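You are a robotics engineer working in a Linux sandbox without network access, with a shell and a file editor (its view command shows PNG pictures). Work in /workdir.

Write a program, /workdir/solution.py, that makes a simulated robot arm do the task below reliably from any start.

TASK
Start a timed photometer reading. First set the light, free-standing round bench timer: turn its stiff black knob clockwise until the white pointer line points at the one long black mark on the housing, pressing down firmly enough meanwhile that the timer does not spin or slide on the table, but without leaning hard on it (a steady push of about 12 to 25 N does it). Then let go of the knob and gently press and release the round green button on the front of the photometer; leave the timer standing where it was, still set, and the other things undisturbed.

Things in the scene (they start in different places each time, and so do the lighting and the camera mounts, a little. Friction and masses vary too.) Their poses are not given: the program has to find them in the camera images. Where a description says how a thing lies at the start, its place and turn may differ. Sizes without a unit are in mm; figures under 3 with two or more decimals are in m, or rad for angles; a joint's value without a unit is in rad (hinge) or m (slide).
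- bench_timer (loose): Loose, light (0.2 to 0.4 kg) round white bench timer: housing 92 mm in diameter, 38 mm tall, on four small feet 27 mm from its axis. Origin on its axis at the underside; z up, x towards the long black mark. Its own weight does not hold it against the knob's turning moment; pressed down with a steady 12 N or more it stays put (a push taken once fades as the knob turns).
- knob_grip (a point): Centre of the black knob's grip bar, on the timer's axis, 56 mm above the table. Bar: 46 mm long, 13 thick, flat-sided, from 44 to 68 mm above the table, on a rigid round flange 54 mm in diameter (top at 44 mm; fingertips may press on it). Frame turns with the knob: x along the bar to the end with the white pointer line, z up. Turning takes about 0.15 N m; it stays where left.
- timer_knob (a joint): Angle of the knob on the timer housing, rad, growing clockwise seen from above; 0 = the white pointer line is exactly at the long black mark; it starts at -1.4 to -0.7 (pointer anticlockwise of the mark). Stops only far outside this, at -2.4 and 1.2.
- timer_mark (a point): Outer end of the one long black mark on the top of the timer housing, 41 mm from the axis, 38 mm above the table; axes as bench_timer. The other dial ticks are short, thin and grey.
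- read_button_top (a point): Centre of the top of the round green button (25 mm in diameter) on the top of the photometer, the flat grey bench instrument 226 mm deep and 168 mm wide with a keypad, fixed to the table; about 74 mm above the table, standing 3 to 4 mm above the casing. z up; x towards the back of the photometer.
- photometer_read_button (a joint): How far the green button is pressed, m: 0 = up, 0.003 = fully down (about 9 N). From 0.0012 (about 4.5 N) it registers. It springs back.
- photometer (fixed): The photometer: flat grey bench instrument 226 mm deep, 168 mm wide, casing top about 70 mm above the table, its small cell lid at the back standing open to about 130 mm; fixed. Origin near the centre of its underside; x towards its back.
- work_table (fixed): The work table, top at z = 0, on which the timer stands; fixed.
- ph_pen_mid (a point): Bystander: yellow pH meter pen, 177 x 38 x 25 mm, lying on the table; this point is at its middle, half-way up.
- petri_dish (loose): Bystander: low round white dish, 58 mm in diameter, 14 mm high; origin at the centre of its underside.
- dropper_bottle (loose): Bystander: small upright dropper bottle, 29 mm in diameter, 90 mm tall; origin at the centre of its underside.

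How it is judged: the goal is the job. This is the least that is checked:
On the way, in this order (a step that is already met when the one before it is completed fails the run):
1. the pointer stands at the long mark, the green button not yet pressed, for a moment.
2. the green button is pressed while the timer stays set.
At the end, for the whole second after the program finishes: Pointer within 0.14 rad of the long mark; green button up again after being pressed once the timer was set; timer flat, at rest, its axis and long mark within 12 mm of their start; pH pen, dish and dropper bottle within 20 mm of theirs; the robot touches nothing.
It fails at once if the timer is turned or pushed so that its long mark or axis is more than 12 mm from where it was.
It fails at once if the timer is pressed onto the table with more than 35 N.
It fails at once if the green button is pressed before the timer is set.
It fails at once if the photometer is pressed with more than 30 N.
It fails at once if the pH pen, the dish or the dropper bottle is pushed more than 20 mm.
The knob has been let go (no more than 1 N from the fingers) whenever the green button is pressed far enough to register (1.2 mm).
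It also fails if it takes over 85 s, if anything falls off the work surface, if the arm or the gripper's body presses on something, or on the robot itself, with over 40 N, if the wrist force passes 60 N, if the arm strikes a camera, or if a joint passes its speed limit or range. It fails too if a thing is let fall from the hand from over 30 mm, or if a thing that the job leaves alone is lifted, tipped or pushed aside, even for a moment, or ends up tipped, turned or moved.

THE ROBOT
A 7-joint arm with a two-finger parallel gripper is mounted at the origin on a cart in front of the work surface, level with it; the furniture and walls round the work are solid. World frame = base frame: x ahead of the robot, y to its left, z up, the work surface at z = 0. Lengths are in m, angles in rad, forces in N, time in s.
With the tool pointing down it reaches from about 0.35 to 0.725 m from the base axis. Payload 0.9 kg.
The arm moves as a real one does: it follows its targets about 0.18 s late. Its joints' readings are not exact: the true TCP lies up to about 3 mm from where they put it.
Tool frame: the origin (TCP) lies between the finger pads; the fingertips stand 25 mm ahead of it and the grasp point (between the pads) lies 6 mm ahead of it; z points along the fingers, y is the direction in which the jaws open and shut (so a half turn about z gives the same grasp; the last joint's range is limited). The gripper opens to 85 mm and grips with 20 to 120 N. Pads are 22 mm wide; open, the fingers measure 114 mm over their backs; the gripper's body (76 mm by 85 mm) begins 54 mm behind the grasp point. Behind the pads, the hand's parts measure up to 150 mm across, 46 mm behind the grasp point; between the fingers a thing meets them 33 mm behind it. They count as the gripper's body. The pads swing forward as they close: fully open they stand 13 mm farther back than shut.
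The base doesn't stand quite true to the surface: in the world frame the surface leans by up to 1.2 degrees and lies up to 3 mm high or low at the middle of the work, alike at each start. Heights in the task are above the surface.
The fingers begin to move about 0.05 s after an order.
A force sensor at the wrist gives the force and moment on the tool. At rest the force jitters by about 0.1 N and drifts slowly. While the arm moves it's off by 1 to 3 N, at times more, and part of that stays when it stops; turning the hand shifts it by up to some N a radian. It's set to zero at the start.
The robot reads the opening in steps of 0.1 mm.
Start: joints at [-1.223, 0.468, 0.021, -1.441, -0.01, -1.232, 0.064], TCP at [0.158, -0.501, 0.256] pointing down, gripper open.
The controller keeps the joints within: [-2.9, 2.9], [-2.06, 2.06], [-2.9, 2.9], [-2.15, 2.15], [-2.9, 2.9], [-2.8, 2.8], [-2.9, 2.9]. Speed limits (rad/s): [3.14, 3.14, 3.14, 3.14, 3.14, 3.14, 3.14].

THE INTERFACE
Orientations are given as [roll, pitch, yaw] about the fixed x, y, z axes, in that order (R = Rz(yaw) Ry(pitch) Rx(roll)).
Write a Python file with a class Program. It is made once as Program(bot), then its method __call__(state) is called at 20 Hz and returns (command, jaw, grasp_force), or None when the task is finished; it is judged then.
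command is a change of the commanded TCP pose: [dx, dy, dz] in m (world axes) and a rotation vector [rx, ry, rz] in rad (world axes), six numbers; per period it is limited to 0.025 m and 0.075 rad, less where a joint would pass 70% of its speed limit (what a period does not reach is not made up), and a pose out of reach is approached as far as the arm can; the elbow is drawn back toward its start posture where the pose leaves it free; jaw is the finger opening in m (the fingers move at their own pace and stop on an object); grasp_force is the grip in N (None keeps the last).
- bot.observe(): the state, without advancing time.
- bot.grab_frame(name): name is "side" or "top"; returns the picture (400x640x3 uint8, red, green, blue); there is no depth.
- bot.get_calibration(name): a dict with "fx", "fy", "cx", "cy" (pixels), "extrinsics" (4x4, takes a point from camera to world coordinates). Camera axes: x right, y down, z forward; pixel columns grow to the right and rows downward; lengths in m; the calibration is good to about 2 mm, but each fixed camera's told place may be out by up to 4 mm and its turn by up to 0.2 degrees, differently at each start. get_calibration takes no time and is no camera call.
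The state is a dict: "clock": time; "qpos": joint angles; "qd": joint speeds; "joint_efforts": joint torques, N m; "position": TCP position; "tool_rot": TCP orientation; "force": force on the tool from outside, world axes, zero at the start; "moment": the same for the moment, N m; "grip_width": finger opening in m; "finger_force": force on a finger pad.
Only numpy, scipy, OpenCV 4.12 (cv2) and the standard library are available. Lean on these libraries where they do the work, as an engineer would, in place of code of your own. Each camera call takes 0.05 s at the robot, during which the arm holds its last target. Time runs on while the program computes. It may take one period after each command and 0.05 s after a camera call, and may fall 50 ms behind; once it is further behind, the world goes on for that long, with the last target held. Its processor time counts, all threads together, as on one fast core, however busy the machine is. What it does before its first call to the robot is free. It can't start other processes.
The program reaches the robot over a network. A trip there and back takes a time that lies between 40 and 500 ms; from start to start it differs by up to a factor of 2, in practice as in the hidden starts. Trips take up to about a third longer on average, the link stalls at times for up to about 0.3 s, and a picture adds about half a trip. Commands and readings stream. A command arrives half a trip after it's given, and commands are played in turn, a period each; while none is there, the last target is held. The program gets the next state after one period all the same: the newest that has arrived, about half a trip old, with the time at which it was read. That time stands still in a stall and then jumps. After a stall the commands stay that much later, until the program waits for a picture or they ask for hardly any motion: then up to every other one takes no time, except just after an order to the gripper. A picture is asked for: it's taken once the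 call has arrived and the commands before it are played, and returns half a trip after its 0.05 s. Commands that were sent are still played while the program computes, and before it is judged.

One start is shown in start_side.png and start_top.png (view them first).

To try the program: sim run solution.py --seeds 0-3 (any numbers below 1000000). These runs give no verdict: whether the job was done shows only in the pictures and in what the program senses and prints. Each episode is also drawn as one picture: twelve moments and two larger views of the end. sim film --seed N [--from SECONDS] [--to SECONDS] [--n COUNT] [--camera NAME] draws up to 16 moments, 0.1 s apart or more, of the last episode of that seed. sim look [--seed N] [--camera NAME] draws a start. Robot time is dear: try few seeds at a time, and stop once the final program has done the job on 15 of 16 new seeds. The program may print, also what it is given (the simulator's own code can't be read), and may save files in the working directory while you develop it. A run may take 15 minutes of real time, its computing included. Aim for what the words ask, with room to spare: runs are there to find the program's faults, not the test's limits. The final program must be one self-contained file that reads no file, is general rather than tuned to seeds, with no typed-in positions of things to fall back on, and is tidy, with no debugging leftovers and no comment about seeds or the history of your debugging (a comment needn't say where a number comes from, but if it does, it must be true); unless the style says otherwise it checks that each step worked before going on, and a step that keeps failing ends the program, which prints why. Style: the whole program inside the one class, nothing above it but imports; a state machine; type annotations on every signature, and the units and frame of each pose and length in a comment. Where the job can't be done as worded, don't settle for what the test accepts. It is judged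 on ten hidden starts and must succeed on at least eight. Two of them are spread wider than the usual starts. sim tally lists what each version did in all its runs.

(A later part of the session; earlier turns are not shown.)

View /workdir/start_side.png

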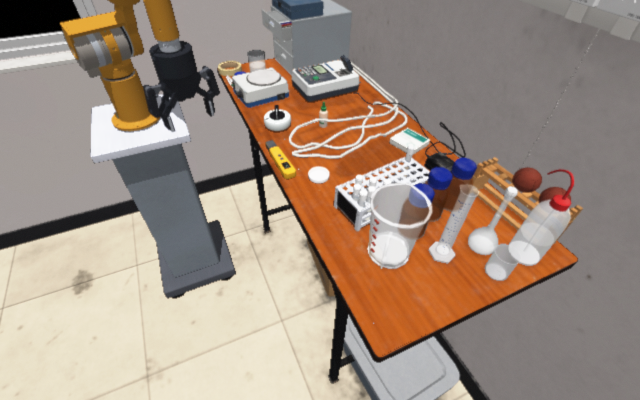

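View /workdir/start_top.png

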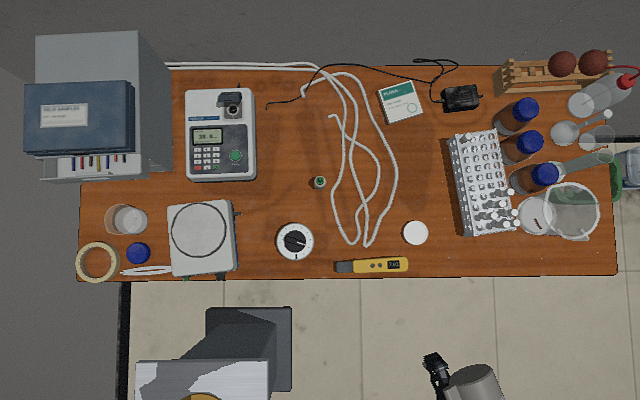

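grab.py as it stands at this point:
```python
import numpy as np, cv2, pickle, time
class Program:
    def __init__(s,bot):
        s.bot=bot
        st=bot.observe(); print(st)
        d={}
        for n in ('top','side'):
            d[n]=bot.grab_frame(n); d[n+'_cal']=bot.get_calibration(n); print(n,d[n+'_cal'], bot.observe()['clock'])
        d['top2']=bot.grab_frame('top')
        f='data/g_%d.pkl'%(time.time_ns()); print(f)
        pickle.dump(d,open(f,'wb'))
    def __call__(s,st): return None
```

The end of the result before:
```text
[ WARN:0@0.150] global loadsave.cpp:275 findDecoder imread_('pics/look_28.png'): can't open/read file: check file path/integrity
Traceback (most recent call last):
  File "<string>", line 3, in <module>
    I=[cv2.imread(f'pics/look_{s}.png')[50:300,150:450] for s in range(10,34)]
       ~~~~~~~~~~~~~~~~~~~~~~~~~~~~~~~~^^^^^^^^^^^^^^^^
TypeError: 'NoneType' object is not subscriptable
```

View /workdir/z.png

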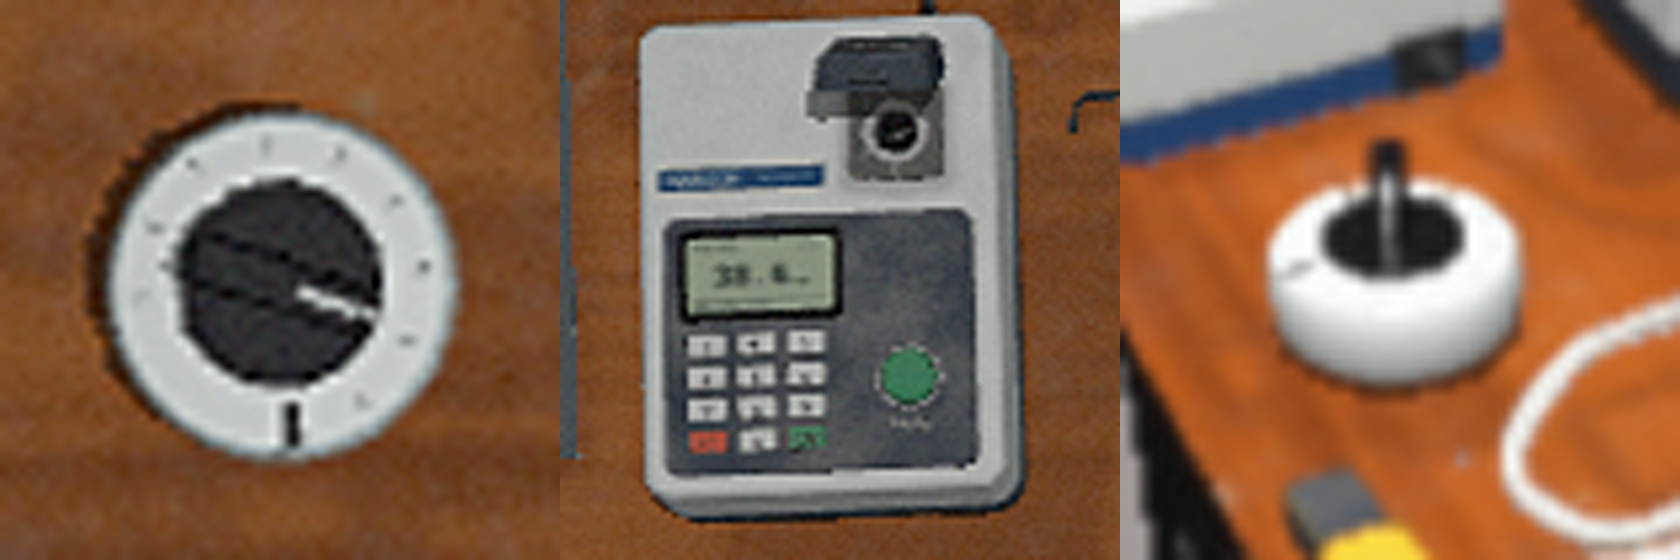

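```bash
cd /workdir; ls pics; sim look --seed 28 --camera top; python3 -c "
import cv2,numpy as np,glob
I=[cv2.imread(f)[50:300,150:450] for f in sorted(glob.glob('pics/look_*'))]
I+=[I[0]*0]*24
cv2.imwrite('z.png',np.vstack([np.hstack(I[i*6:i*6+6]) for i in range(4)]))"
```

View /workdir/z.png

```text
look_1.png
look_10.png
look_11.png
look_12.png
look_13.png
look_14.png
look_15.png
look_16.png
look_17.png
look_18.png
look_19.png
look_2.png
look_20.png
look_21.png
look_22.png
look_23.png
look_24.png
look_25.png
look_26.png
look_27.png
look_3.png
look_4.png
look_5.png
look_6.png
look_7.png
look_8.png
look_9.png
picture: /workdir/pics/look_28.png
```

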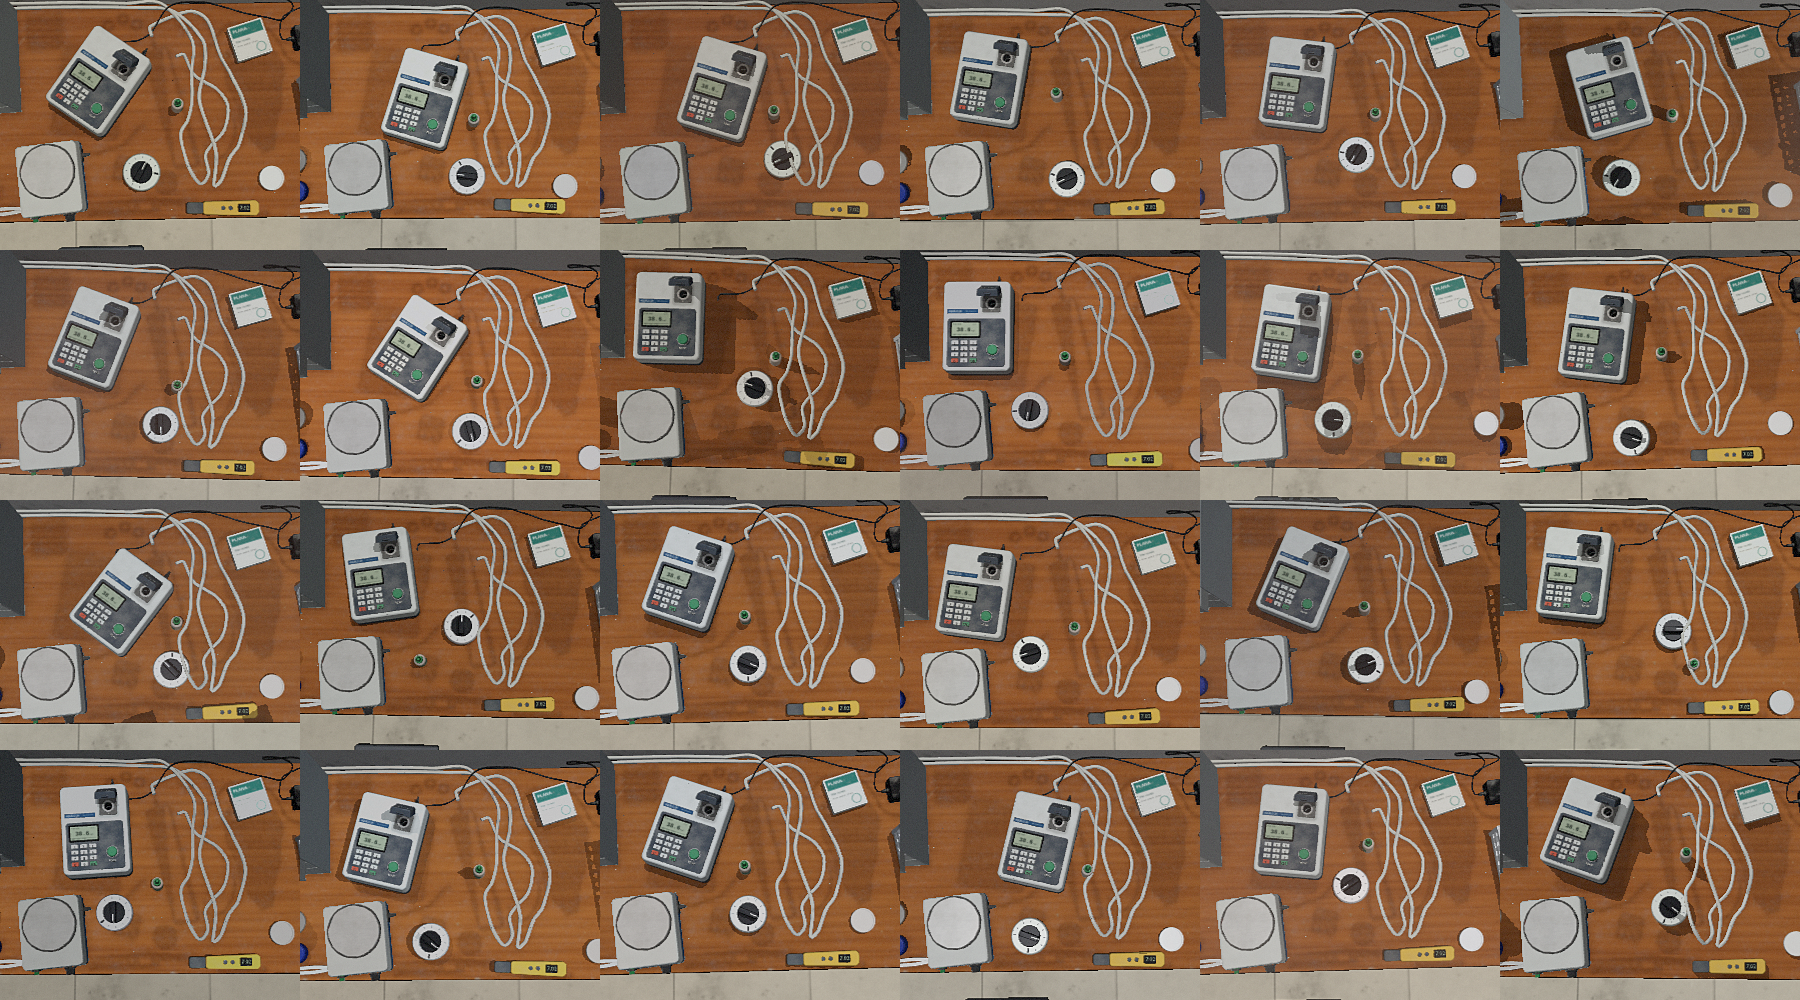

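```bash
cd /workdir; python3 -c "
import cv2,numpy as np,glob
m=cv2.imread('z.png')
P=[(141,173),(466,176),(782,159),(1067,179),(1356,154),(1621,177),(160,424),(470,431),(754,387),(1029,410),(1332,419),(1631,438),(171,669),(461,626),(748,664),(1030,653),(1365,665),(1672,631),(114,912),(430,941),(748,914),(1029,936),(1351,884),(1669,907)]
I=[cv2.resize(m[y-25:y+25,x-25:x+25],(300,300),interpolation=cv2.INTER_CUBIC) for x,y in P]
cv2.imwrite('z2.png',np.vstack([np.hstack(I[i*6:i*6+6]) for i in range(4)]))"
```

View /workdir/z2.png

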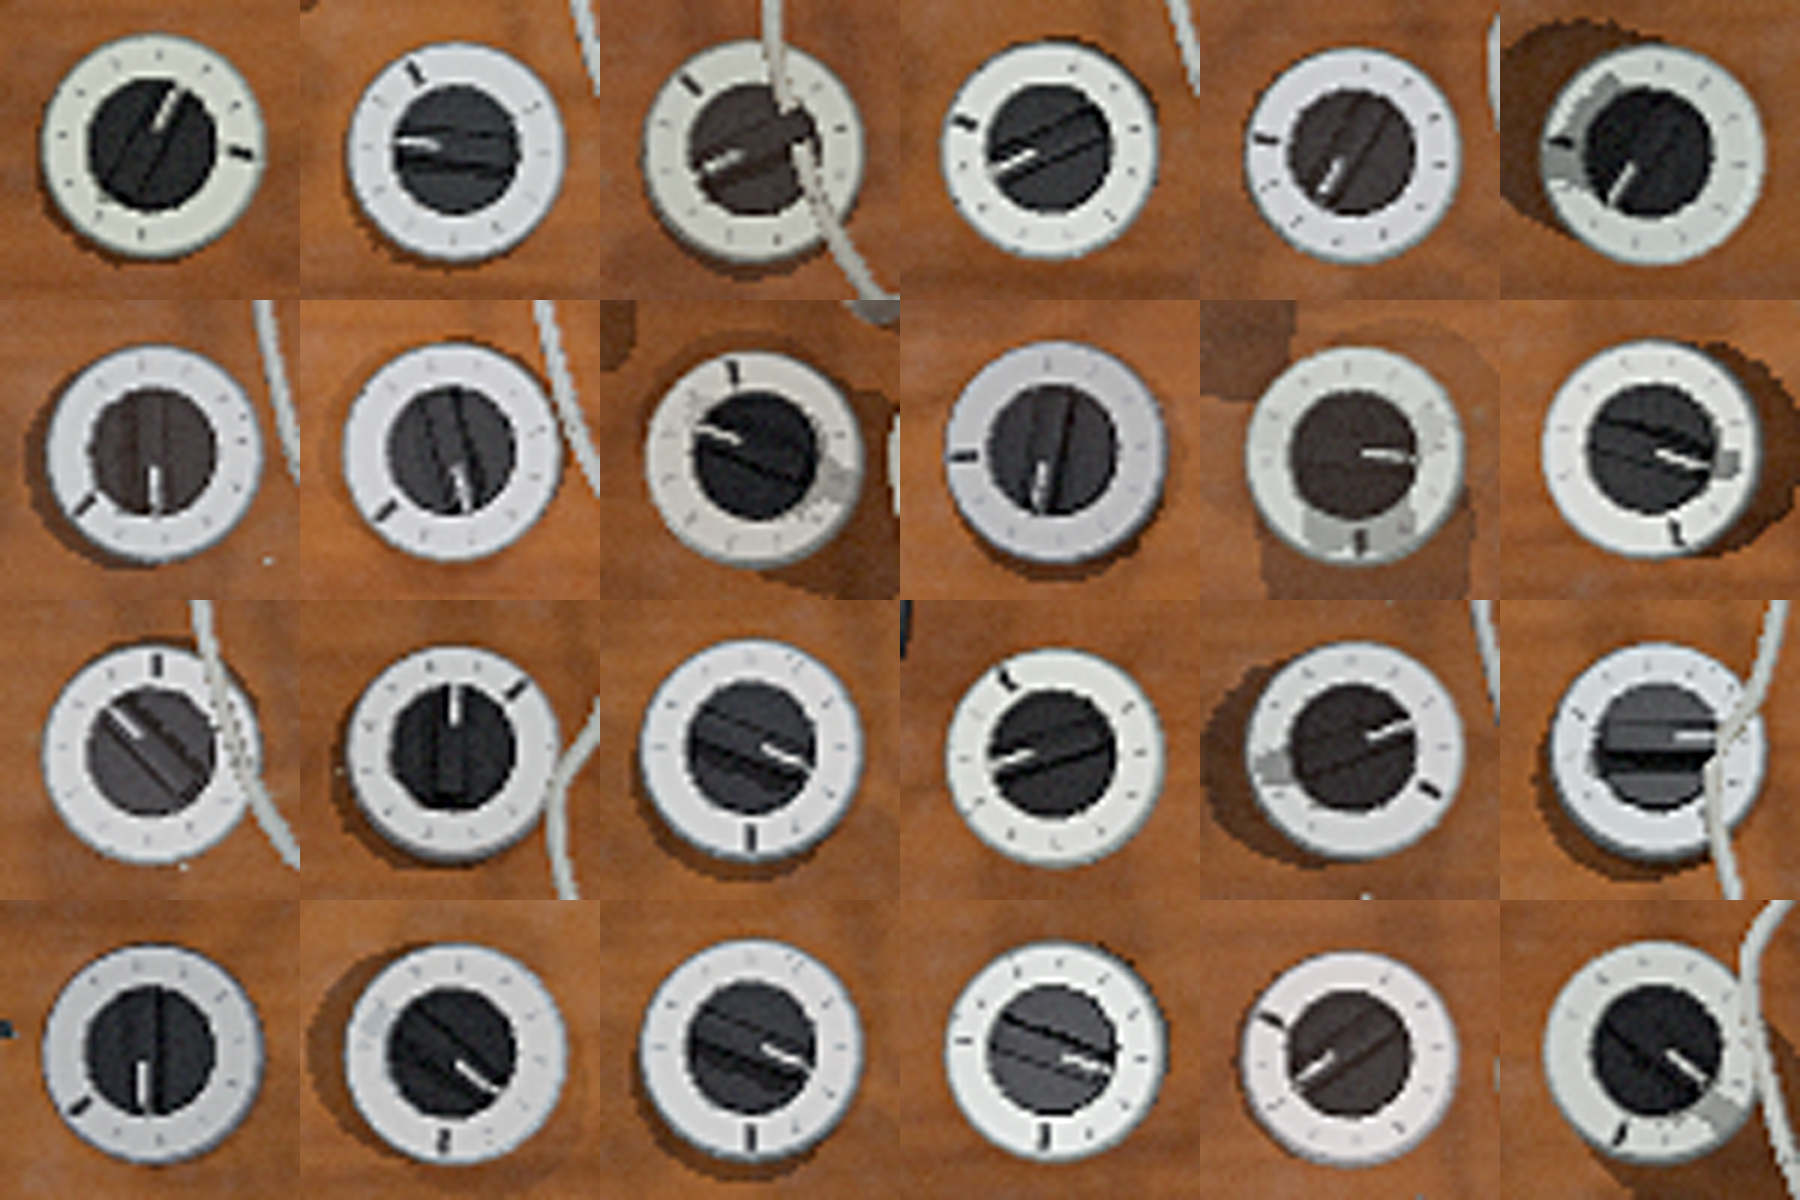

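```bash
cd /workdir; mkdir -p looks; for i in $(seq 4 27); do cp pics/look_$i.png looks/top_$((i+6)).png; done
for s in 31 17 26; do f=$(sim look --seed $s --camera side | awk '{print $2}'); cp $f looks/side_$s.png; done
time (for s in $(seq 34 130); do f=$(sim look --seed $s --camera top | awk '{print $2}'); cp $f looks/top_$s.png; done)
python3 -c "
import cv2,numpy as np
z=lambda i:cv2.resize(i,(600,600),interpolation=cv2.INTER_CUBIC)
cv2.imwrite('z.png',np.vstack([np.hstack([z(cv2.imread(f'looks/side_{s}.png')[75:165,250:340]) for s in (31,17,26)]),np.hstack([z(cv2.imread(f'looks/top_{s}.png')[155:245,280:370]) for s in (31,17,26)])]))"
```

View /workdir/z.png

```text

real	4m19.115s
user	0m3.789s
sys	0m1.253s
```

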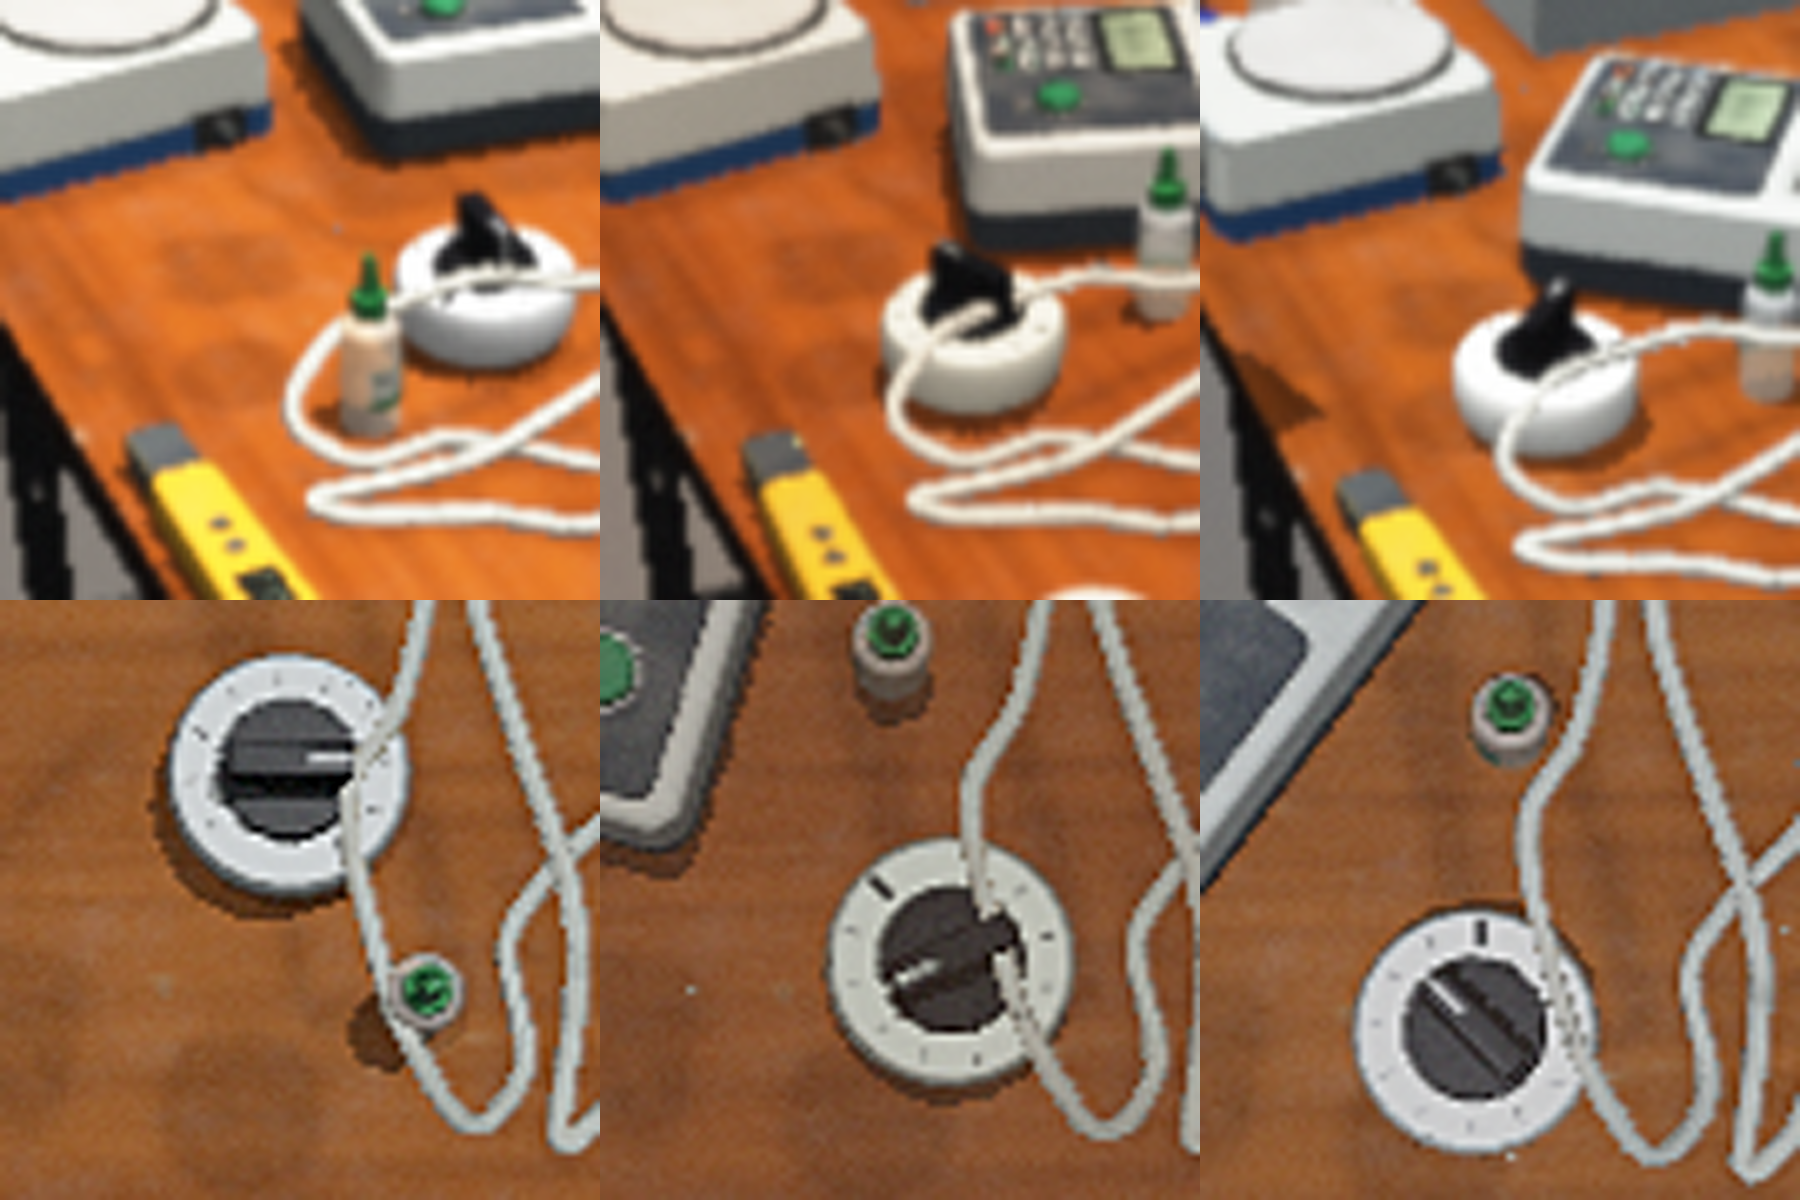

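```bash
cd /workdir; cat > vis.py <<'E'
import cv2, numpy as np
from scipy import ndimage, optimize
class V:
    def sample(s,img,cal,x,y,z):
        T=np.asarray(cal['extrinsics'])
        p=(np.stack(np.broadcast_arrays(x,y,z),-1)-T[:3,3])@T[:3,:3]
        u=cal['fx']*p[...,0]/p[...,2]+cal['cx']; v=cal['fy']*p[...,1]/p[...,2]+cal['cy']
        return cv2.remap(img,u.astype('f4'),v.astype('f4'),cv2.INTER_LINEAR)
    def plan(s,img,cal,z):
        x,y=np.mgrid[0.25:0.8:0.0025,-0.65:0.45:0.0025]
        return s.sample(img,cal,x,y,z),np.stack([x,y],-1)
    def ring(s,m,a,b):
        n=int(b/0.0025)+1
        r=np.hypot(*np.mgrid[-n:n+1,-n:n+1])*0.0025
        k=((r>=a)&(r<=b)).astype('f4')
        return cv2.filter2D(m,-1,k/k.sum())
    def timer(s,img,cal):
        m,xy=s.plan(img,cal,0.041)
        w=s.ring(m.min(2),.030,.043); b=s.ring(m.max(2),0,.024)
        sc=(w-b)/(w+b+40)
        i=np.unravel_index(sc.argmax(),sc.shape); c=xy[i]
        second=sc[np.linalg.norm(xy-c,axis=-1)>.05].max()
        g=img.mean(2)
        a=np.linspace(0,2*np.pi,90,endpoint=False)[:,None]; r=np.arange(.021,.033,.00025)
        for _ in range(2):
            p=s.sample(g,cal,c[0]+r*np.cos(a),c[1]+r*np.sin(a),0.041)
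            lo,hi=np.median(p[:,0]),np.median(p[:,-1])
            e=r[0]+.00025*((p<(lo+hi)/2).sum(1,keepdims=True)-.5)
            P=c+e*np.hstack([np.cos(a),np.sin(a)])
            f=optimize.least_squares(lambda q:np.linalg.norm(P-q[:2],axis=1)-q[2],[*c,.027],loss='cauchy',f_scale=.0005,x_scale=.001)
            c=f.x[:2]
        return c,f.x[2],sc.max(),second
    A=np.radians(np.arange(0,360,.5))
    def spokes(s,g,cal,c,z,r0,r1,off):
        a=s.A[:,None]; r=np.linspace(r0,r1,12)
        return s.sample(g,cal,c[0]+r*np.cos(a)-off*np.sin(a),c[1]+r*np.sin(a)+off*np.cos(a),z)
    def peak(s,sc,i,hw):
        k=np.arange(-hw,hw+1); w=np.clip(sc[(i+k)%len(sc)]-sc[i]/2,0,None)
        return s.A[i]+(w@k)/w.sum()*s.A[1]
    def pointer(s,img,cal,c):
        g=img.mean(2)
        l,m,r=[s.spokes(g,cal,c,.068,.008,.020,o) for o in(-.0045,0,.0045)]
        white=np.median(s.spokes(g,cal,c,.038,.032,.040,0))
        sc=(m-np.maximum(l,r)).mean(1)/white
        i=sc.argmax()
        return s.peak((m.mean(1)-np.median(m))/white,i,30),sc[i]
    def dial(s,img,cal,c,r0=.032,r1=.040):
        g=img.mean(2)
        l,m,r=[s.spokes(g,cal,c,.038,r0,r1,o) for o in(-.005,0,.005)]
        return (1-m/np.maximum(np.minimum(l,r),1)).mean(1)
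    def button(s,img,cal):
        m,xy=s.plan(img,cal,0.074)
        R,G,B=cv2.split(m); S=R+G+B+30
        green=((G-np.maximum(R,B))/S>.04).astype('f4')
        panel=((m.max(2)-m.min(2))/S<.13).astype('f4')*(1-green)
        sc=s.ring(green,0,.0115)*s.ring(panel,.017,.024)
        i=np.unravel_index(sc.argmax(),sc.shape); c=xy[i]
        d=np.linalg.norm(xy-c,axis=-1)
        return xy[(d<.017)&(green>0)].mean(0),sc.max(),sc[d>.025].max()
E
cat > tv.py <<'E'
from vis import *
import glob,pickle,time
v=V(); D=[pickle.load(open(f,'rb')) for f in sorted(glob.glob('data/g_*'))]
cal=dict(D[0]['top_cal']); cal['extrinsics']=np.mean([d['top_cal']['extrinsics'] for d in D],0)
print('noise',np.std(D[0]['top'].astype(float)-D[0]['top2'])/1.41)
w=lambda a:(a+np.pi)%(2*np.pi)-np.pi
for s in range(10,131):
    im=cv2.imread(f'looks/top_{s}.png')[...,::-1].astype('f4'); t=time.process_time()
    c,r,sc,s2=v.timer(im,cal); p,ps=v.pointer(im,cal,c); d=v.dial(im,cal,c); i=d.argmax(); m=v.peak(d,i,16)
    d2=d[abs(w(v.A-m))>.25].max()
    tk=np.clip(v.dial(im,cal,c,.036,.040),0,.15)*(abs(w(v.A-m))>.25); ph=np.angle((tk*np.exp(12j*v.A)).sum())/12
    b,bs,b2=v.button(im,cal)
    print(s,c.round(3),'r%.1f %.2f/%.2f'%(r*1e3,sc,s2),'ptr %.2f'%ps,'mark %.2f/%.2f'%(d[i],d2),'ang %.2f'%w(p-m),'tick %.3f'%(w(12*(ph-m))/12),b.round(3),'%.2f/%.2f'%(bs,b2),'%.3f'%(time.process_time()-t))
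E
python3 tv.py
```

```text
noise 2.761900699726876
10 [ 0.559 -0.241] r26.2 0.45/0.25 ptr 0.57 mark 0.70/0.17 ang 1.05 tick -0.002 [ 0.629 -0.131] 0.97/0.33 0.070
11 [ 0.503 -0.288] r27.0 0.56/0.28 ptr 0.72 mark 0.69/0.13 ang 1.34 tick 0.019 [ 0.625 -0.104] 1.00/0.41 0.077
12 [ 0.431 -0.165] r26.2 0.47/0.35 ptr 0.69 mark 0.68/0.18 ang 1.17 tick 0.004 [ 0.624 -0.121] 0.96/0.39 0.077
13 [ 0.517 -0.204] r26.9 0.43/0.24 ptr 0.61 mark 0.64/0.22 ang 1.03 tick 0.004 [ 0.637 -0.1  ] 1.00/0.36 0.071
14 [ 0.412 -0.238] r27.0 0.50/0.28 ptr 0.63 mark 0.70/0.17 ang 0.98 tick -0.009 [ 0.621 -0.1  ] 1.00/0.39 0.064
15 [ 0.516 -0.291] r27.4 0.33/0.22 ptr 0.50 mark 0.23/0.11 ang 1.03 tick -0.015 [ 0.642 -0.16 ] 1.00/0.33 0.071
16 [ 0.457 -0.28 ] r26.2 0.49/0.37 ptr 0.65 mark 0.67/0.15 ang 0.93 tick -0.001 [ 0.58  -0.199] 0.99/0.32 0.067
17 [ 0.498 -0.318] r27.2 0.37/0.29 ptr 0.54 mark 0.67/0.22 ang 1.25 tick 0.023 [ 0.601 -0.193] 0.99/0.51 0.066
18 [ 0.451 -0.279] r26.2 0.50/0.31 ptr 0.71 mark 0.73/0.21 ang 0.69 tick -0.009 [ 0.633 -0.122] 1.00/0.38 0.072
19 [ 0.51  -0.255] r26.1 0.44/0.30 ptr 0.55 mark 0.72/0.22 ang 1.14 tick 0.005 [ 0.622 -0.143] 0.99/0.35 0.078
20 [ 0.455 -0.167] r26.9 0.55/0.24 ptr 0.61 mark 0.73/0.14 ang 1.18 tick -0.001 [ 0.628 -0.196] 0.99/0.39 0.076
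21 [ 0.462 -0.264] r26.3 0.41/0.28 ptr 0.70 mark 0.62/0.14 ang 0.94 tick -0.011 [ 0.605 -0.12 ] 1.00/0.35 0.073
22 [ 0.445 -0.288] r26.3 0.44/0.32 ptr 0.53 mark 0.67/0.10 ang 1.04 tick 0.004 [ 0.579 -0.163] 1.00/0.33 0.079
23 [ 0.551 -0.252] r26.5 0.55/0.24 ptr 0.68 mark 0.71/0.12 ang 0.93 tick -0.017 [ 0.666 -0.081] 1.00/0.38 0.069
24 [ 0.497 -0.189] r26.9 0.46/0.32 ptr 0.59 mark 0.73/0.11 ang 1.28 tick -0.002 [ 0.64  -0.104] 1.00/0.39 0.067
25 [ 0.473 -0.197] r26.7 0.43/0.27 ptr 0.62 mark 0.59/0.10 ang 1.46 tick 0.008 [ 0.623 -0.128] 1.00/0.42 0.072
26 [ 0.474 -0.29 ] r26.6 0.40/0.29 ptr 0.56 mark 0.66/0.11 ang 0.89 tick 0.007 [ 0.569 -0.166] 0.96/0.32 0.076
27 [ 0.581 -0.268] r26.2 0.55/0.35 ptr 0.83 mark 0.72/0.17 ang 0.77 tick 0.010 [ 0.655 -0.116] 0.99/0.35 0.068
28 [ 0.488 -0.234] r27.1 0.49/0.34 ptr 0.66 mark 0.71/0.13 ang 1.22 tick -0.004 [ 0.629 -0.108] 0.99/0.32 0.075
29 [ 0.513 -0.192] r26.3 0.55/0.31 ptr 0.67 mark 0.74/0.19 ang 1.28 tick 0.003 [ 0.601 -0.089] 0.99/0.32 0.074
30 [ 0.485 -0.276] r26.4 0.51/0.28 ptr 0.68 mark 0.75/0.11 ang 0.86 tick 0.008 [ 0.629 -0.139] 0.99/0.32 0.079
31 [ 0.569 -0.297] r26.9 0.40/0.34 ptr 0.51 mark 0.20/0.19 ang -2.67 tick -0.019 [ 0.646 -0.09 ] 1.00/0.38 0.085
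32 [ 0.493 -0.152] r26.6 0.49/0.27 ptr 0.86 mark 0.75/0.13 ang 0.89 tick 0.003 [ 0.636 -0.151] 0.99/0.32 0.078
33 [ 0.421 -0.191] r26.3 0.55/0.29 ptr 0.69 mark 0.57/0.12 ang 0.95 tick -0.021 [ 0.599 -0.106] 0.94/0.30 0.067
34 [ 0.5   -0.314] r26.9 0.32/0.28 ptr 0.47 mark 0.52/0.12 ang 0.86 tick 0.028 [ 0.608 -0.148] 1.00/0.36 0.077
35 [ 0.494 -0.254] r26.8 0.41/0.27 ptr 0.65 mark 0.70/0.13 ang 1.37 tick 0.006 [ 0.621 -0.177] 1.00/0.38 0.070
36 [ 0.413 -0.176] r26.6 0.45/0.31 ptr 0.51 mark 0.76/0.11 ang 0.84 tick -0.001 [ 0.599 -0.18 ] 0.99/0.38 0.079
37 [ 0.535 -0.301] r26.4 0.50/0.32 ptr 0.60 mark 0.66/0.12 ang 1.19 tick 0.018 [ 0.616 -0.096] 0.99/0.41 0.081
38 [ 0.42 -0.24] r27.0 0.45/0.29 ptr 0.58 mark 0.72/0.16 ang 0.65 tick 0.001 [ 0.563 -0.155] 1.00/0.36 0.073
39 [ 0.523 -0.215] r26.5 0.46/0.23 ptr 0.63 mark 0.63/0.11 ang 1.00 tick -0.005 [ 0.659 -0.142] 1.00/0.38 0.070
40 [ 0.453 -0.234] r27.2 0.43/0.31 ptr 0.58 mark 0.68/0.12 ang 1.02 tick 0.012 [ 0.606 -0.162] 0.99/0.38 0.071
41 [ 0.49  -0.223] r26.8 0.34/0.30 ptr 0.52 mark 0.71/0.22 ang 0.75 tick 0.001 [ 0.631 -0.137] 0.97/0.41 0.083
42 [ 0.576 -0.256] r26.9 0.40/0.27 ptr 0.62 mark 0.60/0.12 ang 1.32 tick -0.008 [ 0.646 -0.094] 0.96/0.38 0.084
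43 [ 0.471 -0.184] r26.6 0.44/0.33 ptr 0.60 mark 0.64/0.16 ang 1.01 tick -0.007 [ 0.611 -0.148] 0.99/0.41 0.084
44 [ 0.53  -0.301] r26.6 0.54/0.31 ptr 0.76 mark 0.76/0.09 ang 1.25 tick 0.081 [ 0.614 -0.117] 0.99/0.41 0.082
45 [ 0.479 -0.235] r26.6 0.57/0.29 ptr 0.61 mark 0.73/0.13 ang 1.29 tick -0.020 [ 0.598 -0.139] 0.99/0.38 0.070
46 [ 0.5   -0.283] r27.1 0.49/0.32 ptr 0.76 mark 0.81/0.15 ang 0.76 tick -0.003 [ 0.609 -0.191] 0.99/0.42 0.073
47 [ 0.588 -0.276] r27.1 0.52/0.28 ptr 0.75 mark 0.73/0.23 ang 0.71 tick 0.002 [ 0.63  -0.126] 1.00/0.36 0.073
48 [ 0.52  -0.295] r26.3 0.50/0.33 ptr 0.62 mark 0.31/0.10 ang 0.96 tick 0.003 [ 0.631 -0.194] 0.99/0.39 0.081
49 [ 0.52  -0.279] r26.7 0.45/0.28 ptr 0.60 mark 0.64/0.14 ang 0.97 tick 0.005 [ 0.611 -0.168] 0.96/0.38 0.072
50 [ 0.53  -0.279] r26.4 0.56/0.28 ptr 0.73 mark 0.73/0.13 ang 1.19 tick -0.004 [ 0.618 -0.113] 0.99/0.38 0.079
51 [ 0.509 -0.26 ] r26.9 0.47/0.24 ptr 0.72 mark 0.71/0.09 ang 0.87 tick 0.000 [ 0.634 -0.158] 1.00/0.41 0.072
52 [ 0.51  -0.237] r26.4 0.58/0.24 ptr 0.70 mark 0.75/0.13 ang 1.20 tick -0.013 [ 0.628 -0.135] 1.00/0.38 0.075
53 [ 0.454 -0.235] r26.3 0.55/0.29 ptr 0.70 mark 0.74/0.23 ang 1.32 tick -0.012 [ 0.639 -0.118] 1.00/0.35 0.084
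54 [ 0.428 -0.178] r26.5 0.35/0.28 ptr 0.52 mark 0.58/0.09 ang 0.76 tick -0.005 [ 0.618 -0.138] 1.00/0.36 0.076
55 [ 0.47  -0.238] r26.9 0.52/0.33 ptr 0.71 mark 0.73/0.16 ang 0.98 tick -0.007 [ 0.639 -0.085] 1.00/0.43 0.076
56 [ 0.45  -0.209] r26.1 0.58/0.29 ptr 0.73 mark 0.65/0.11 ang 0.87 tick 0.006 [ 0.628 -0.087] 0.97/0.38 0.082
57 [ 0.416 -0.213] r26.6 0.48/0.29 ptr 0.57 mark 0.65/0.13 ang 1.06 tick -0.009 [ 0.542 -0.246] 0.97/0.38 0.078
58 [ 0.519 -0.235] r26.6 0.44/0.21 ptr 0.52 mark 0.69/0.13 ang 0.81 tick 0.014 [ 0.639 -0.108] 0.97/0.30 0.075
59 [ 0.561 -0.29 ] r26.2 0.48/0.31 ptr 0.59 mark 0.17/0.08 ang -1.85 tick 0.018 [ 0.606 -0.104] 0.97/0.30 0.071
60 [ 0.535 -0.28 ] r27.1 0.47/0.18 ptr 0.62 mark 0.87/0.09 ang 0.88 tick -0.003 [ 0.634 -0.093] 0.99/0.35 0.075
61 [ 0.484 -0.215] r26.9 0.42/0.36 ptr 0.60 mark 0.71/0.19 ang 1.12 tick 0.012 [ 0.651 -0.158] 1.00/0.33 0.077
62 [ 0.463 -0.157] r26.6 0.56/0.29 ptr 0.68 mark 0.73/0.11 ang 0.97 tick -0.005 [ 0.636 -0.185] 1.00/0.38 0.072
63 [ 0.468 -0.2  ] r26.3 0.45/0.30 ptr 0.95 mark 0.64/0.17 ang 1.28 tick -0.007 [ 0.618 -0.135] 1.00/0.35 0.076
64 [ 0.505 -0.184] r26.7 0.38/0.28 ptr 0.51 mark 0.57/0.10 ang 1.27 tick 0.002 [ 0.629 -0.168] 1.00/0.36 0.084
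65 [ 0.519 -0.287] r26.8 0.54/0.24 ptr 0.79 mark 0.73/0.12 ang 0.76 tick -0.009 [ 0.636 -0.093] 0.99/0.39 0.066
66 [ 0.473 -0.168] r26.2 0.43/0.33 ptr 0.55 mark 0.72/0.14 ang 1.01 tick -0.000 [ 0.625 -0.085] 1.00/0.36 0.073
67 [ 0.447 -0.301] r26.1 0.55/0.32 ptr 0.65 mark 0.80/0.09 ang 0.88 tick 0.014 [ 0.587 -0.16 ] 1.00/0.42 0.081
68 [ 0.414 -0.248] r26.4 0.43/0.26 ptr 0.66 mark 0.72/0.11 ang 0.75 tick -0.025 [ 0.615 -0.164] 0.97/0.35 0.073
69 [ 0.447 -0.219] r26.3 0.41/0.30 ptr 0.55 mark 0.67/0.22 ang 1.08 tick 0.004 [ 0.599 -0.109] 0.96/0.35 0.074
70 [ 0.49  -0.225] r26.6 0.45/0.21 ptr 0.62 mark 0.64/0.10 ang 0.89 tick 0.020 [ 0.62  -0.116] 0.97/0.35 0.080
71 [ 0.449 -0.221] r26.4 0.41/0.27 ptr 0.62 mark 0.67/0.21 ang 1.22 tick 0.008 [ 0.601 -0.213] 0.96/0.30 0.072
72 [ 0.432 -0.267] r26.6 0.43/0.26 ptr 0.57 mark 0.72/0.11 ang 0.92 tick -0.001 [ 0.588 -0.171] 1.00/0.39 0.079
73 [ 0.483 -0.28 ] r26.5 0.48/0.34 ptr 0.52 mark 0.59/0.13 ang 1.26 tick -0.005 [ 0.615 -0.112] 1.00/0.33 0.076
74 [ 0.42  -0.169] r27.2 0.52/0.27 ptr 0.72 mark 0.72/0.12 ang 1.02 tick 0.010 [ 0.541 -0.258] 1.00/0.42 0.070
75 [ 0.484 -0.254] r26.5 0.45/0.37 ptr 0.63 mark 0.69/0.17 ang 0.82 tick -0.004 [ 0.613 -0.168] 0.99/0.36 0.073
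76 [ 0.424 -0.266] r26.7 0.55/0.29 ptr 0.68 mark 0.62/0.11 ang 1.37 tick 0.003 [ 0.605 -0.222] 1.00/0.32 0.075
77 [ 0.45  -0.214] r26.2 0.54/0.28 ptr 0.65 mark 0.75/0.11 ang 1.17 tick 0.014 [ 0.608 -0.183] 1.00/0.38 0.080
78 [ 0.479 -0.199] r26.8 0.42/0.31 ptr 0.66 mark 0.67/0.14 ang 1.13 tick 0.006 [ 0.604 -0.133] 0.97/0.30 0.076
79 [ 0.547 -0.217] r27.0 0.36/0.23 ptr 0.48 mark 0.69/0.18 ang 0.84 tick -0.004 [ 0.615 -0.116] 1.00/0.36 0.069
80 [ 0.514 -0.244] r26.9 0.53/0.30 ptr 0.62 mark 0.71/0.14 ang 0.89 tick -0.012 [ 0.63  -0.123] 1.00/0.38 0.076
81 [ 0.537 -0.224] r26.2 0.43/0.24 ptr 0.54 mark 0.58/0.13 ang 1.11 tick -0.008 [ 0.634 -0.123] 1.00/0.33 0.082
82 [ 0.424 -0.204] r26.2 0.46/0.34 ptr 0.57 mark 0.55/0.11 ang 1.12 tick -0.008 [ 0.569 -0.238] 1.00/0.35 0.071
83 [ 0.542 -0.27 ] r27.1 0.41/0.26 ptr 0.46 mark 0.68/0.12 ang 1.19 tick -0.004 [ 0.625 -0.105] 1.00/0.36 0.071
84 [ 0.416 -0.234] r27.2 0.40/0.33 ptr 0.56 mark 0.61/0.09 ang 1.24 tick -0.007 [ 0.579 -0.206] 0.99/0.33 0.081
85 [ 0.499 -0.268] r26.7 0.44/0.26 ptr 0.64 mark 0.73/0.19 ang 0.80 tick -0.001 [ 0.633 -0.139] 0.99/0.30 0.073
86 [ 0.448 -0.274] r26.9 0.41/0.20 ptr 0.65 mark 0.65/0.12 ang 1.15 tick -0.020 [ 0.63  -0.099] 1.00/0.36 0.072
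87 [ 0.439 -0.245] r26.3 0.55/0.24 ptr 0.58 mark 0.71/0.10 ang 1.15 tick 0.008 [ 0.637 -0.098] 1.00/0.38 0.075
88 [ 0.466 -0.252] r26.8 0.48/0.37 ptr 0.62 mark 0.66/0.24 ang 1.39 tick -0.004 [ 0.609 -0.136] 0.97/0.38 0.072
89 [ 0.442 -0.316] r26.5 0.52/0.32 ptr 0.67 mark 0.74/0.14 ang 0.78 tick 0.002 [ 0.588 -0.189] 0.97/0.33 0.072
90 [ 0.533 -0.28 ] r27.1 0.34/0.18 ptr 0.70 mark 0.70/0.14 ang 0.90 tick -0.014 [ 0.631 -0.074] 1.00/0.35 0.073
91 [ 0.457 -0.18 ] r27.2 0.48/0.27 ptr 0.73 mark 0.67/0.12 ang 0.78 tick 0.007 [ 0.641 -0.136] 1.00/0.36 0.067
92 [ 0.446 -0.234] r26.5 0.41/0.26 ptr 0.57 mark 0.55/0.11 ang 1.31 tick 0.006 [ 0.651 -0.137] 1.00/0.38 0.068
93 [ 0.445 -0.212] r26.3 0.37/0.25 ptr 0.50 mark 0.57/0.11 ang 0.92 tick 0.004 [ 0.611 -0.106] 0.96/0.35 0.073
94 [ 0.516 -0.313] r26.3 0.53/0.29 ptr 0.49 mark 0.69/0.11 ang 1.11 tick -0.004 [ 0.595 -0.19 ] 1.00/0.36 0.076
95 [ 0.436 -0.163] r27.6 0.33/0.31 ptr 0.52 mark 0.52/0.06 ang 1.12 tick 0.012 [ 0.601 -0.173] 1.00/0.33 0.086
96 [ 0.522 -0.2  ] r26.2 0.48/0.38 ptr 0.64 mark 0.68/0.13 ang 1.04 tick -0.005 [ 0.677 -0.123] 1.00/0.35 0.077
97 [ 0.553 -0.226] r27.1 0.47/0.26 ptr 0.59 mark 0.66/0.12 ang 1.25 tick -0.016 [ 0.642 -0.107] 0.97/0.32 0.074
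98 [ 0.452 -0.244] r26.4 0.37/0.29 ptr 0.50 mark 0.64/0.10 ang 1.30 tick 0.003 [ 0.604 -0.128] 0.97/0.36 0.078
99 [ 0.484 -0.255] r26.2 0.51/0.37 ptr 0.62 mark 0.70/0.13 ang 0.99 tick -0.002 [ 0.599 -0.177] 0.99/0.46 0.082
100 [ 0.459 -0.222] r26.9 0.34/0.28 ptr 0.58 mark 0.59/0.11 ang 0.75 tick 0.005 [ 0.625 -0.155] 1.00/0.41 0.078
101 [ 0.462 -0.273] r26.2 0.47/0.35 ptr 0.62 mark 0.75/0.14 ang 1.08 tick 0.007 [ 0.625 -0.115] 1.00/0.35 0.074
102 [ 0.403 -0.246] r26.6 0.44/0.31 ptr 0.60 mark 0.77/0.17 ang 1.32 tick -0.010 [ 0.544 -0.26 ] 1.00/0.38 0.078
103 [ 0.448 -0.267] r26.5 0.43/0.31 ptr 0.59 mark 0.67/0.13 ang 0.84 tick 0.004 [ 0.6   -0.147] 1.00/0.39 0.074
104 [ 0.429 -0.292] r27.0 0.50/0.34 ptr 0.63 mark 0.70/0.22 ang 1.17 tick -0.000 [ 0.624 -0.163] 1.00/0.35 0.073
105 [ 0.531 -0.253] r26.8 0.40/0.30 ptr 0.63 mark 0.69/0.24 ang 1.14 tick 0.010 [ 0.636 -0.111] 0.97/0.33 0.074
106 [ 0.47  -0.284] r26.9 0.56/0.25 ptr 0.76 mark 0.78/0.15 ang 0.69 tick -0.018 [ 0.584 -0.177] 0.99/0.39 0.073
107 [ 0.42  -0.187] r26.5 0.52/0.31 ptr 0.63 mark 0.80/0.10 ang 1.24 tick 0.001 [ 0.636 -0.121] 0.97/0.41 0.076
108 [ 0.504 -0.282] r26.8 0.53/0.31 ptr 0.65 mark 0.80/0.12 ang 0.87 tick -0.006 [ 0.598 -0.172] 1.00/0.38 0.077
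109 [ 0.452 -0.252] r27.2 0.40/0.32 ptr 0.57 mark 0.63/0.23 ang 1.00 tick -0.001 [ 0.609 -0.162] 1.00/0.36 0.072
110 [ 0.508 -0.194] r26.6 0.59/0.23 ptr 0.68 mark 0.79/0.15 ang 1.16 tick 0.016 [ 0.639 -0.135] 1.00/0.41 0.071
111 [ 0.502 -0.18 ] r27.0 0.55/0.22 ptr 0.80 mark 0.87/0.12 ang 0.78 tick -0.006 [ 0.619 -0.087] 1.00/0.38 0.074
112 [ 0.425 -0.221] r26.5 0.55/0.26 ptr 0.78 mark 0.72/0.10 ang 1.32 tick 0.020 [ 0.613 -0.108] 1.00/0.38 0.083
113 [ 0.455 -0.249] r26.3 0.38/0.31 ptr 0.53 mark 0.54/0.14 ang 1.05 tick 0.011 [ 0.609 -0.187] 0.94/0.33 0.072
114 [ 0.577 -0.305] r26.8 0.46/0.24 ptr 0.58 mark 0.71/0.08 ang 0.91 tick -0.000 [ 0.636 -0.107] 1.00/0.41 0.080
115 [ 0.465 -0.289] r26.6 0.48/0.34 ptr 0.62 mark 0.72/0.15 ang 1.34 tick 0.013 [ 0.562 -0.196] 0.99/0.38 0.089
116 [ 0.432 -0.25 ] r27.0 0.41/0.30 ptr 0.57 mark 0.64/0.15 ang 1.05 tick 0.006 [ 0.585 -0.144] 0.99/0.39 0.077
117 [ 0.496 -0.308] r26.2 0.53/0.28 ptr 0.75 mark 0.14/0.09 ang 1.13 tick 0.032 [ 0.581 -0.203] 1.00/0.35 0.069
118 [ 0.423 -0.155] r26.3 0.49/0.33 ptr 0.59 mark 0.72/0.18 ang 1.01 tick -0.016 [ 0.609 -0.109] 0.97/0.36 0.076
119 [ 0.418 -0.153] r26.7 0.35/0.29 ptr 0.54 mark 0.52/0.14 ang 0.84 tick -0.001 [ 0.613 -0.089] 0.94/0.33 0.082
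120 [ 0.506 -0.217] r26.7 0.37/0.30 ptr 0.51 mark 0.57/0.12 ang 1.00 tick -0.006 [ 0.634 -0.135] 0.99/0.33 0.080
121 [ 0.498 -0.192] r26.1 0.47/0.24 ptr 0.70 mark 0.67/0.15 ang 0.96 tick -0.006 [ 0.629 -0.148] 0.97/0.38 0.070
122 [ 0.568 -0.28 ] r27.1 0.41/0.27 ptr 0.58 mark 0.63/0.16 ang 0.84 tick 0.001 [ 0.657 -0.097] 1.00/0.35 0.066
123 [ 0.485 -0.171] r26.8 0.57/0.24 ptr 0.75 mark 0.78/0.12 ang 0.85 tick 0.014 [ 0.647 -0.159] 0.99/0.36 0.073
124 [ 0.474 -0.195] r26.6 0.46/0.35 ptr 0.55 mark 0.57/0.13 ang 1.13 tick 0.001 [ 0.607 -0.142] 0.99/0.41 0.074
125 [ 0.542 -0.2  ] r26.7 0.38/0.29 ptr 0.67 mark 0.62/0.21 ang 1.38 tick -0.014 [ 0.641 -0.098] 0.99/0.35 0.083
126 [ 0.409 -0.246] r26.9 0.52/0.32 ptr 0.64 mark 0.82/0.11 ang 1.33 tick -0.000 [ 0.609 -0.149] 1.00/0.39 0.083
127 [ 0.455 -0.164] r26.5 0.48/0.24 ptr 0.57 mark 0.72/0.15 ang 1.20 tick 0.005 [ 0.633 -0.091] 1.00/0.35 0.078
128 [ 0.537 -0.272] r26.8 0.55/0.27 ptr 0.62 mark 0.68/0.11 ang 1.32 tick 0.001 [ 0.652 -0.079] 1.00/0.38 0.064
129 [ 0.438 -0.19 ] r27.1 0.55/0.32 ptr 0.73 mark 0.81/0.11 ang 0.85 tick 0.017 [ 0.642 -0.108] 0.99/0.39 0.070
130 [ 0.464 -0.179] r26.6 0.51/0.33 ptr 0.61 mark 0.70/0.09 ang 1.38 tick 0.010 [ 0.603 -0.209] 0.99/0.38 0.075
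```

```bash
cd /workdir; cat > grab.py <<'E'
import numpy as np, pickle
class Program:
    def __init__(s,bot):
        d={}
        for n in ('top','side'):
            d[n]=np.mean([bot.grab_frame(n) for _ in range(3)],0).astype('f4'); d[n+'_cal']=bot.get_calibration(n)
        pickle.dump(d,open('data/last.pkl','wb'))
    def __call__(s,st): return None
E
for s in 15 31 48 59 117; do [ -f data/h_$s.pkl ] || { sim run grab.py --seeds $s | head -1; mv data/last.pkl data/h_$s.pkl; }; done
cat > th.py <<'E'
from vis import *
import pickle
v=V(); rows=[]
for s in (15,31,48,59,117):
    d=pickle.load(open(f'data/h_{s}.pkl','rb'))
    c,*_=v.timer(d['top'],d['top_cal']); p,_=v.pointer(d['top'],d['top_cal'],c)
    tk=np.clip(v.dial(d['top'],d['top_cal'],c,.036,.040),0,.15); ph=np.angle((tk*np.exp(12j*v.A)).sum())/12
    x,y=np.mgrid[.06:-.06:360j,.06:-.06:360j]; col=[]
    for n in('top','side'):
        m=v.sample(d[n],d[n+'_cal'],c[0]+x,c[1]+y,.038)[...,::-1].astype('u1').copy()
        for k in range(12):
            a=ph+k*np.pi/6; t=(p-a)%(2*np.pi)
            cv2.circle(m,(int(180-160*np.sin(a)),int(180-160*np.cos(a))),4,(0,255,0) if .6<t<1.5 else (255,0,0),-1)
        col.append(m)
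    rows.append(np.vstack(col))
cv2.imwrite('z.png',np.hstack(rows))
E
python3 th.py
```

View /workdir/z.png

```text
seed 15: ran (2.44 s)
seed 31: ran (2.28 s)
seed 48: ran (2.28 s)
seed 59: ran (2.23 s)
seed 117: ran (2.34 s)
```

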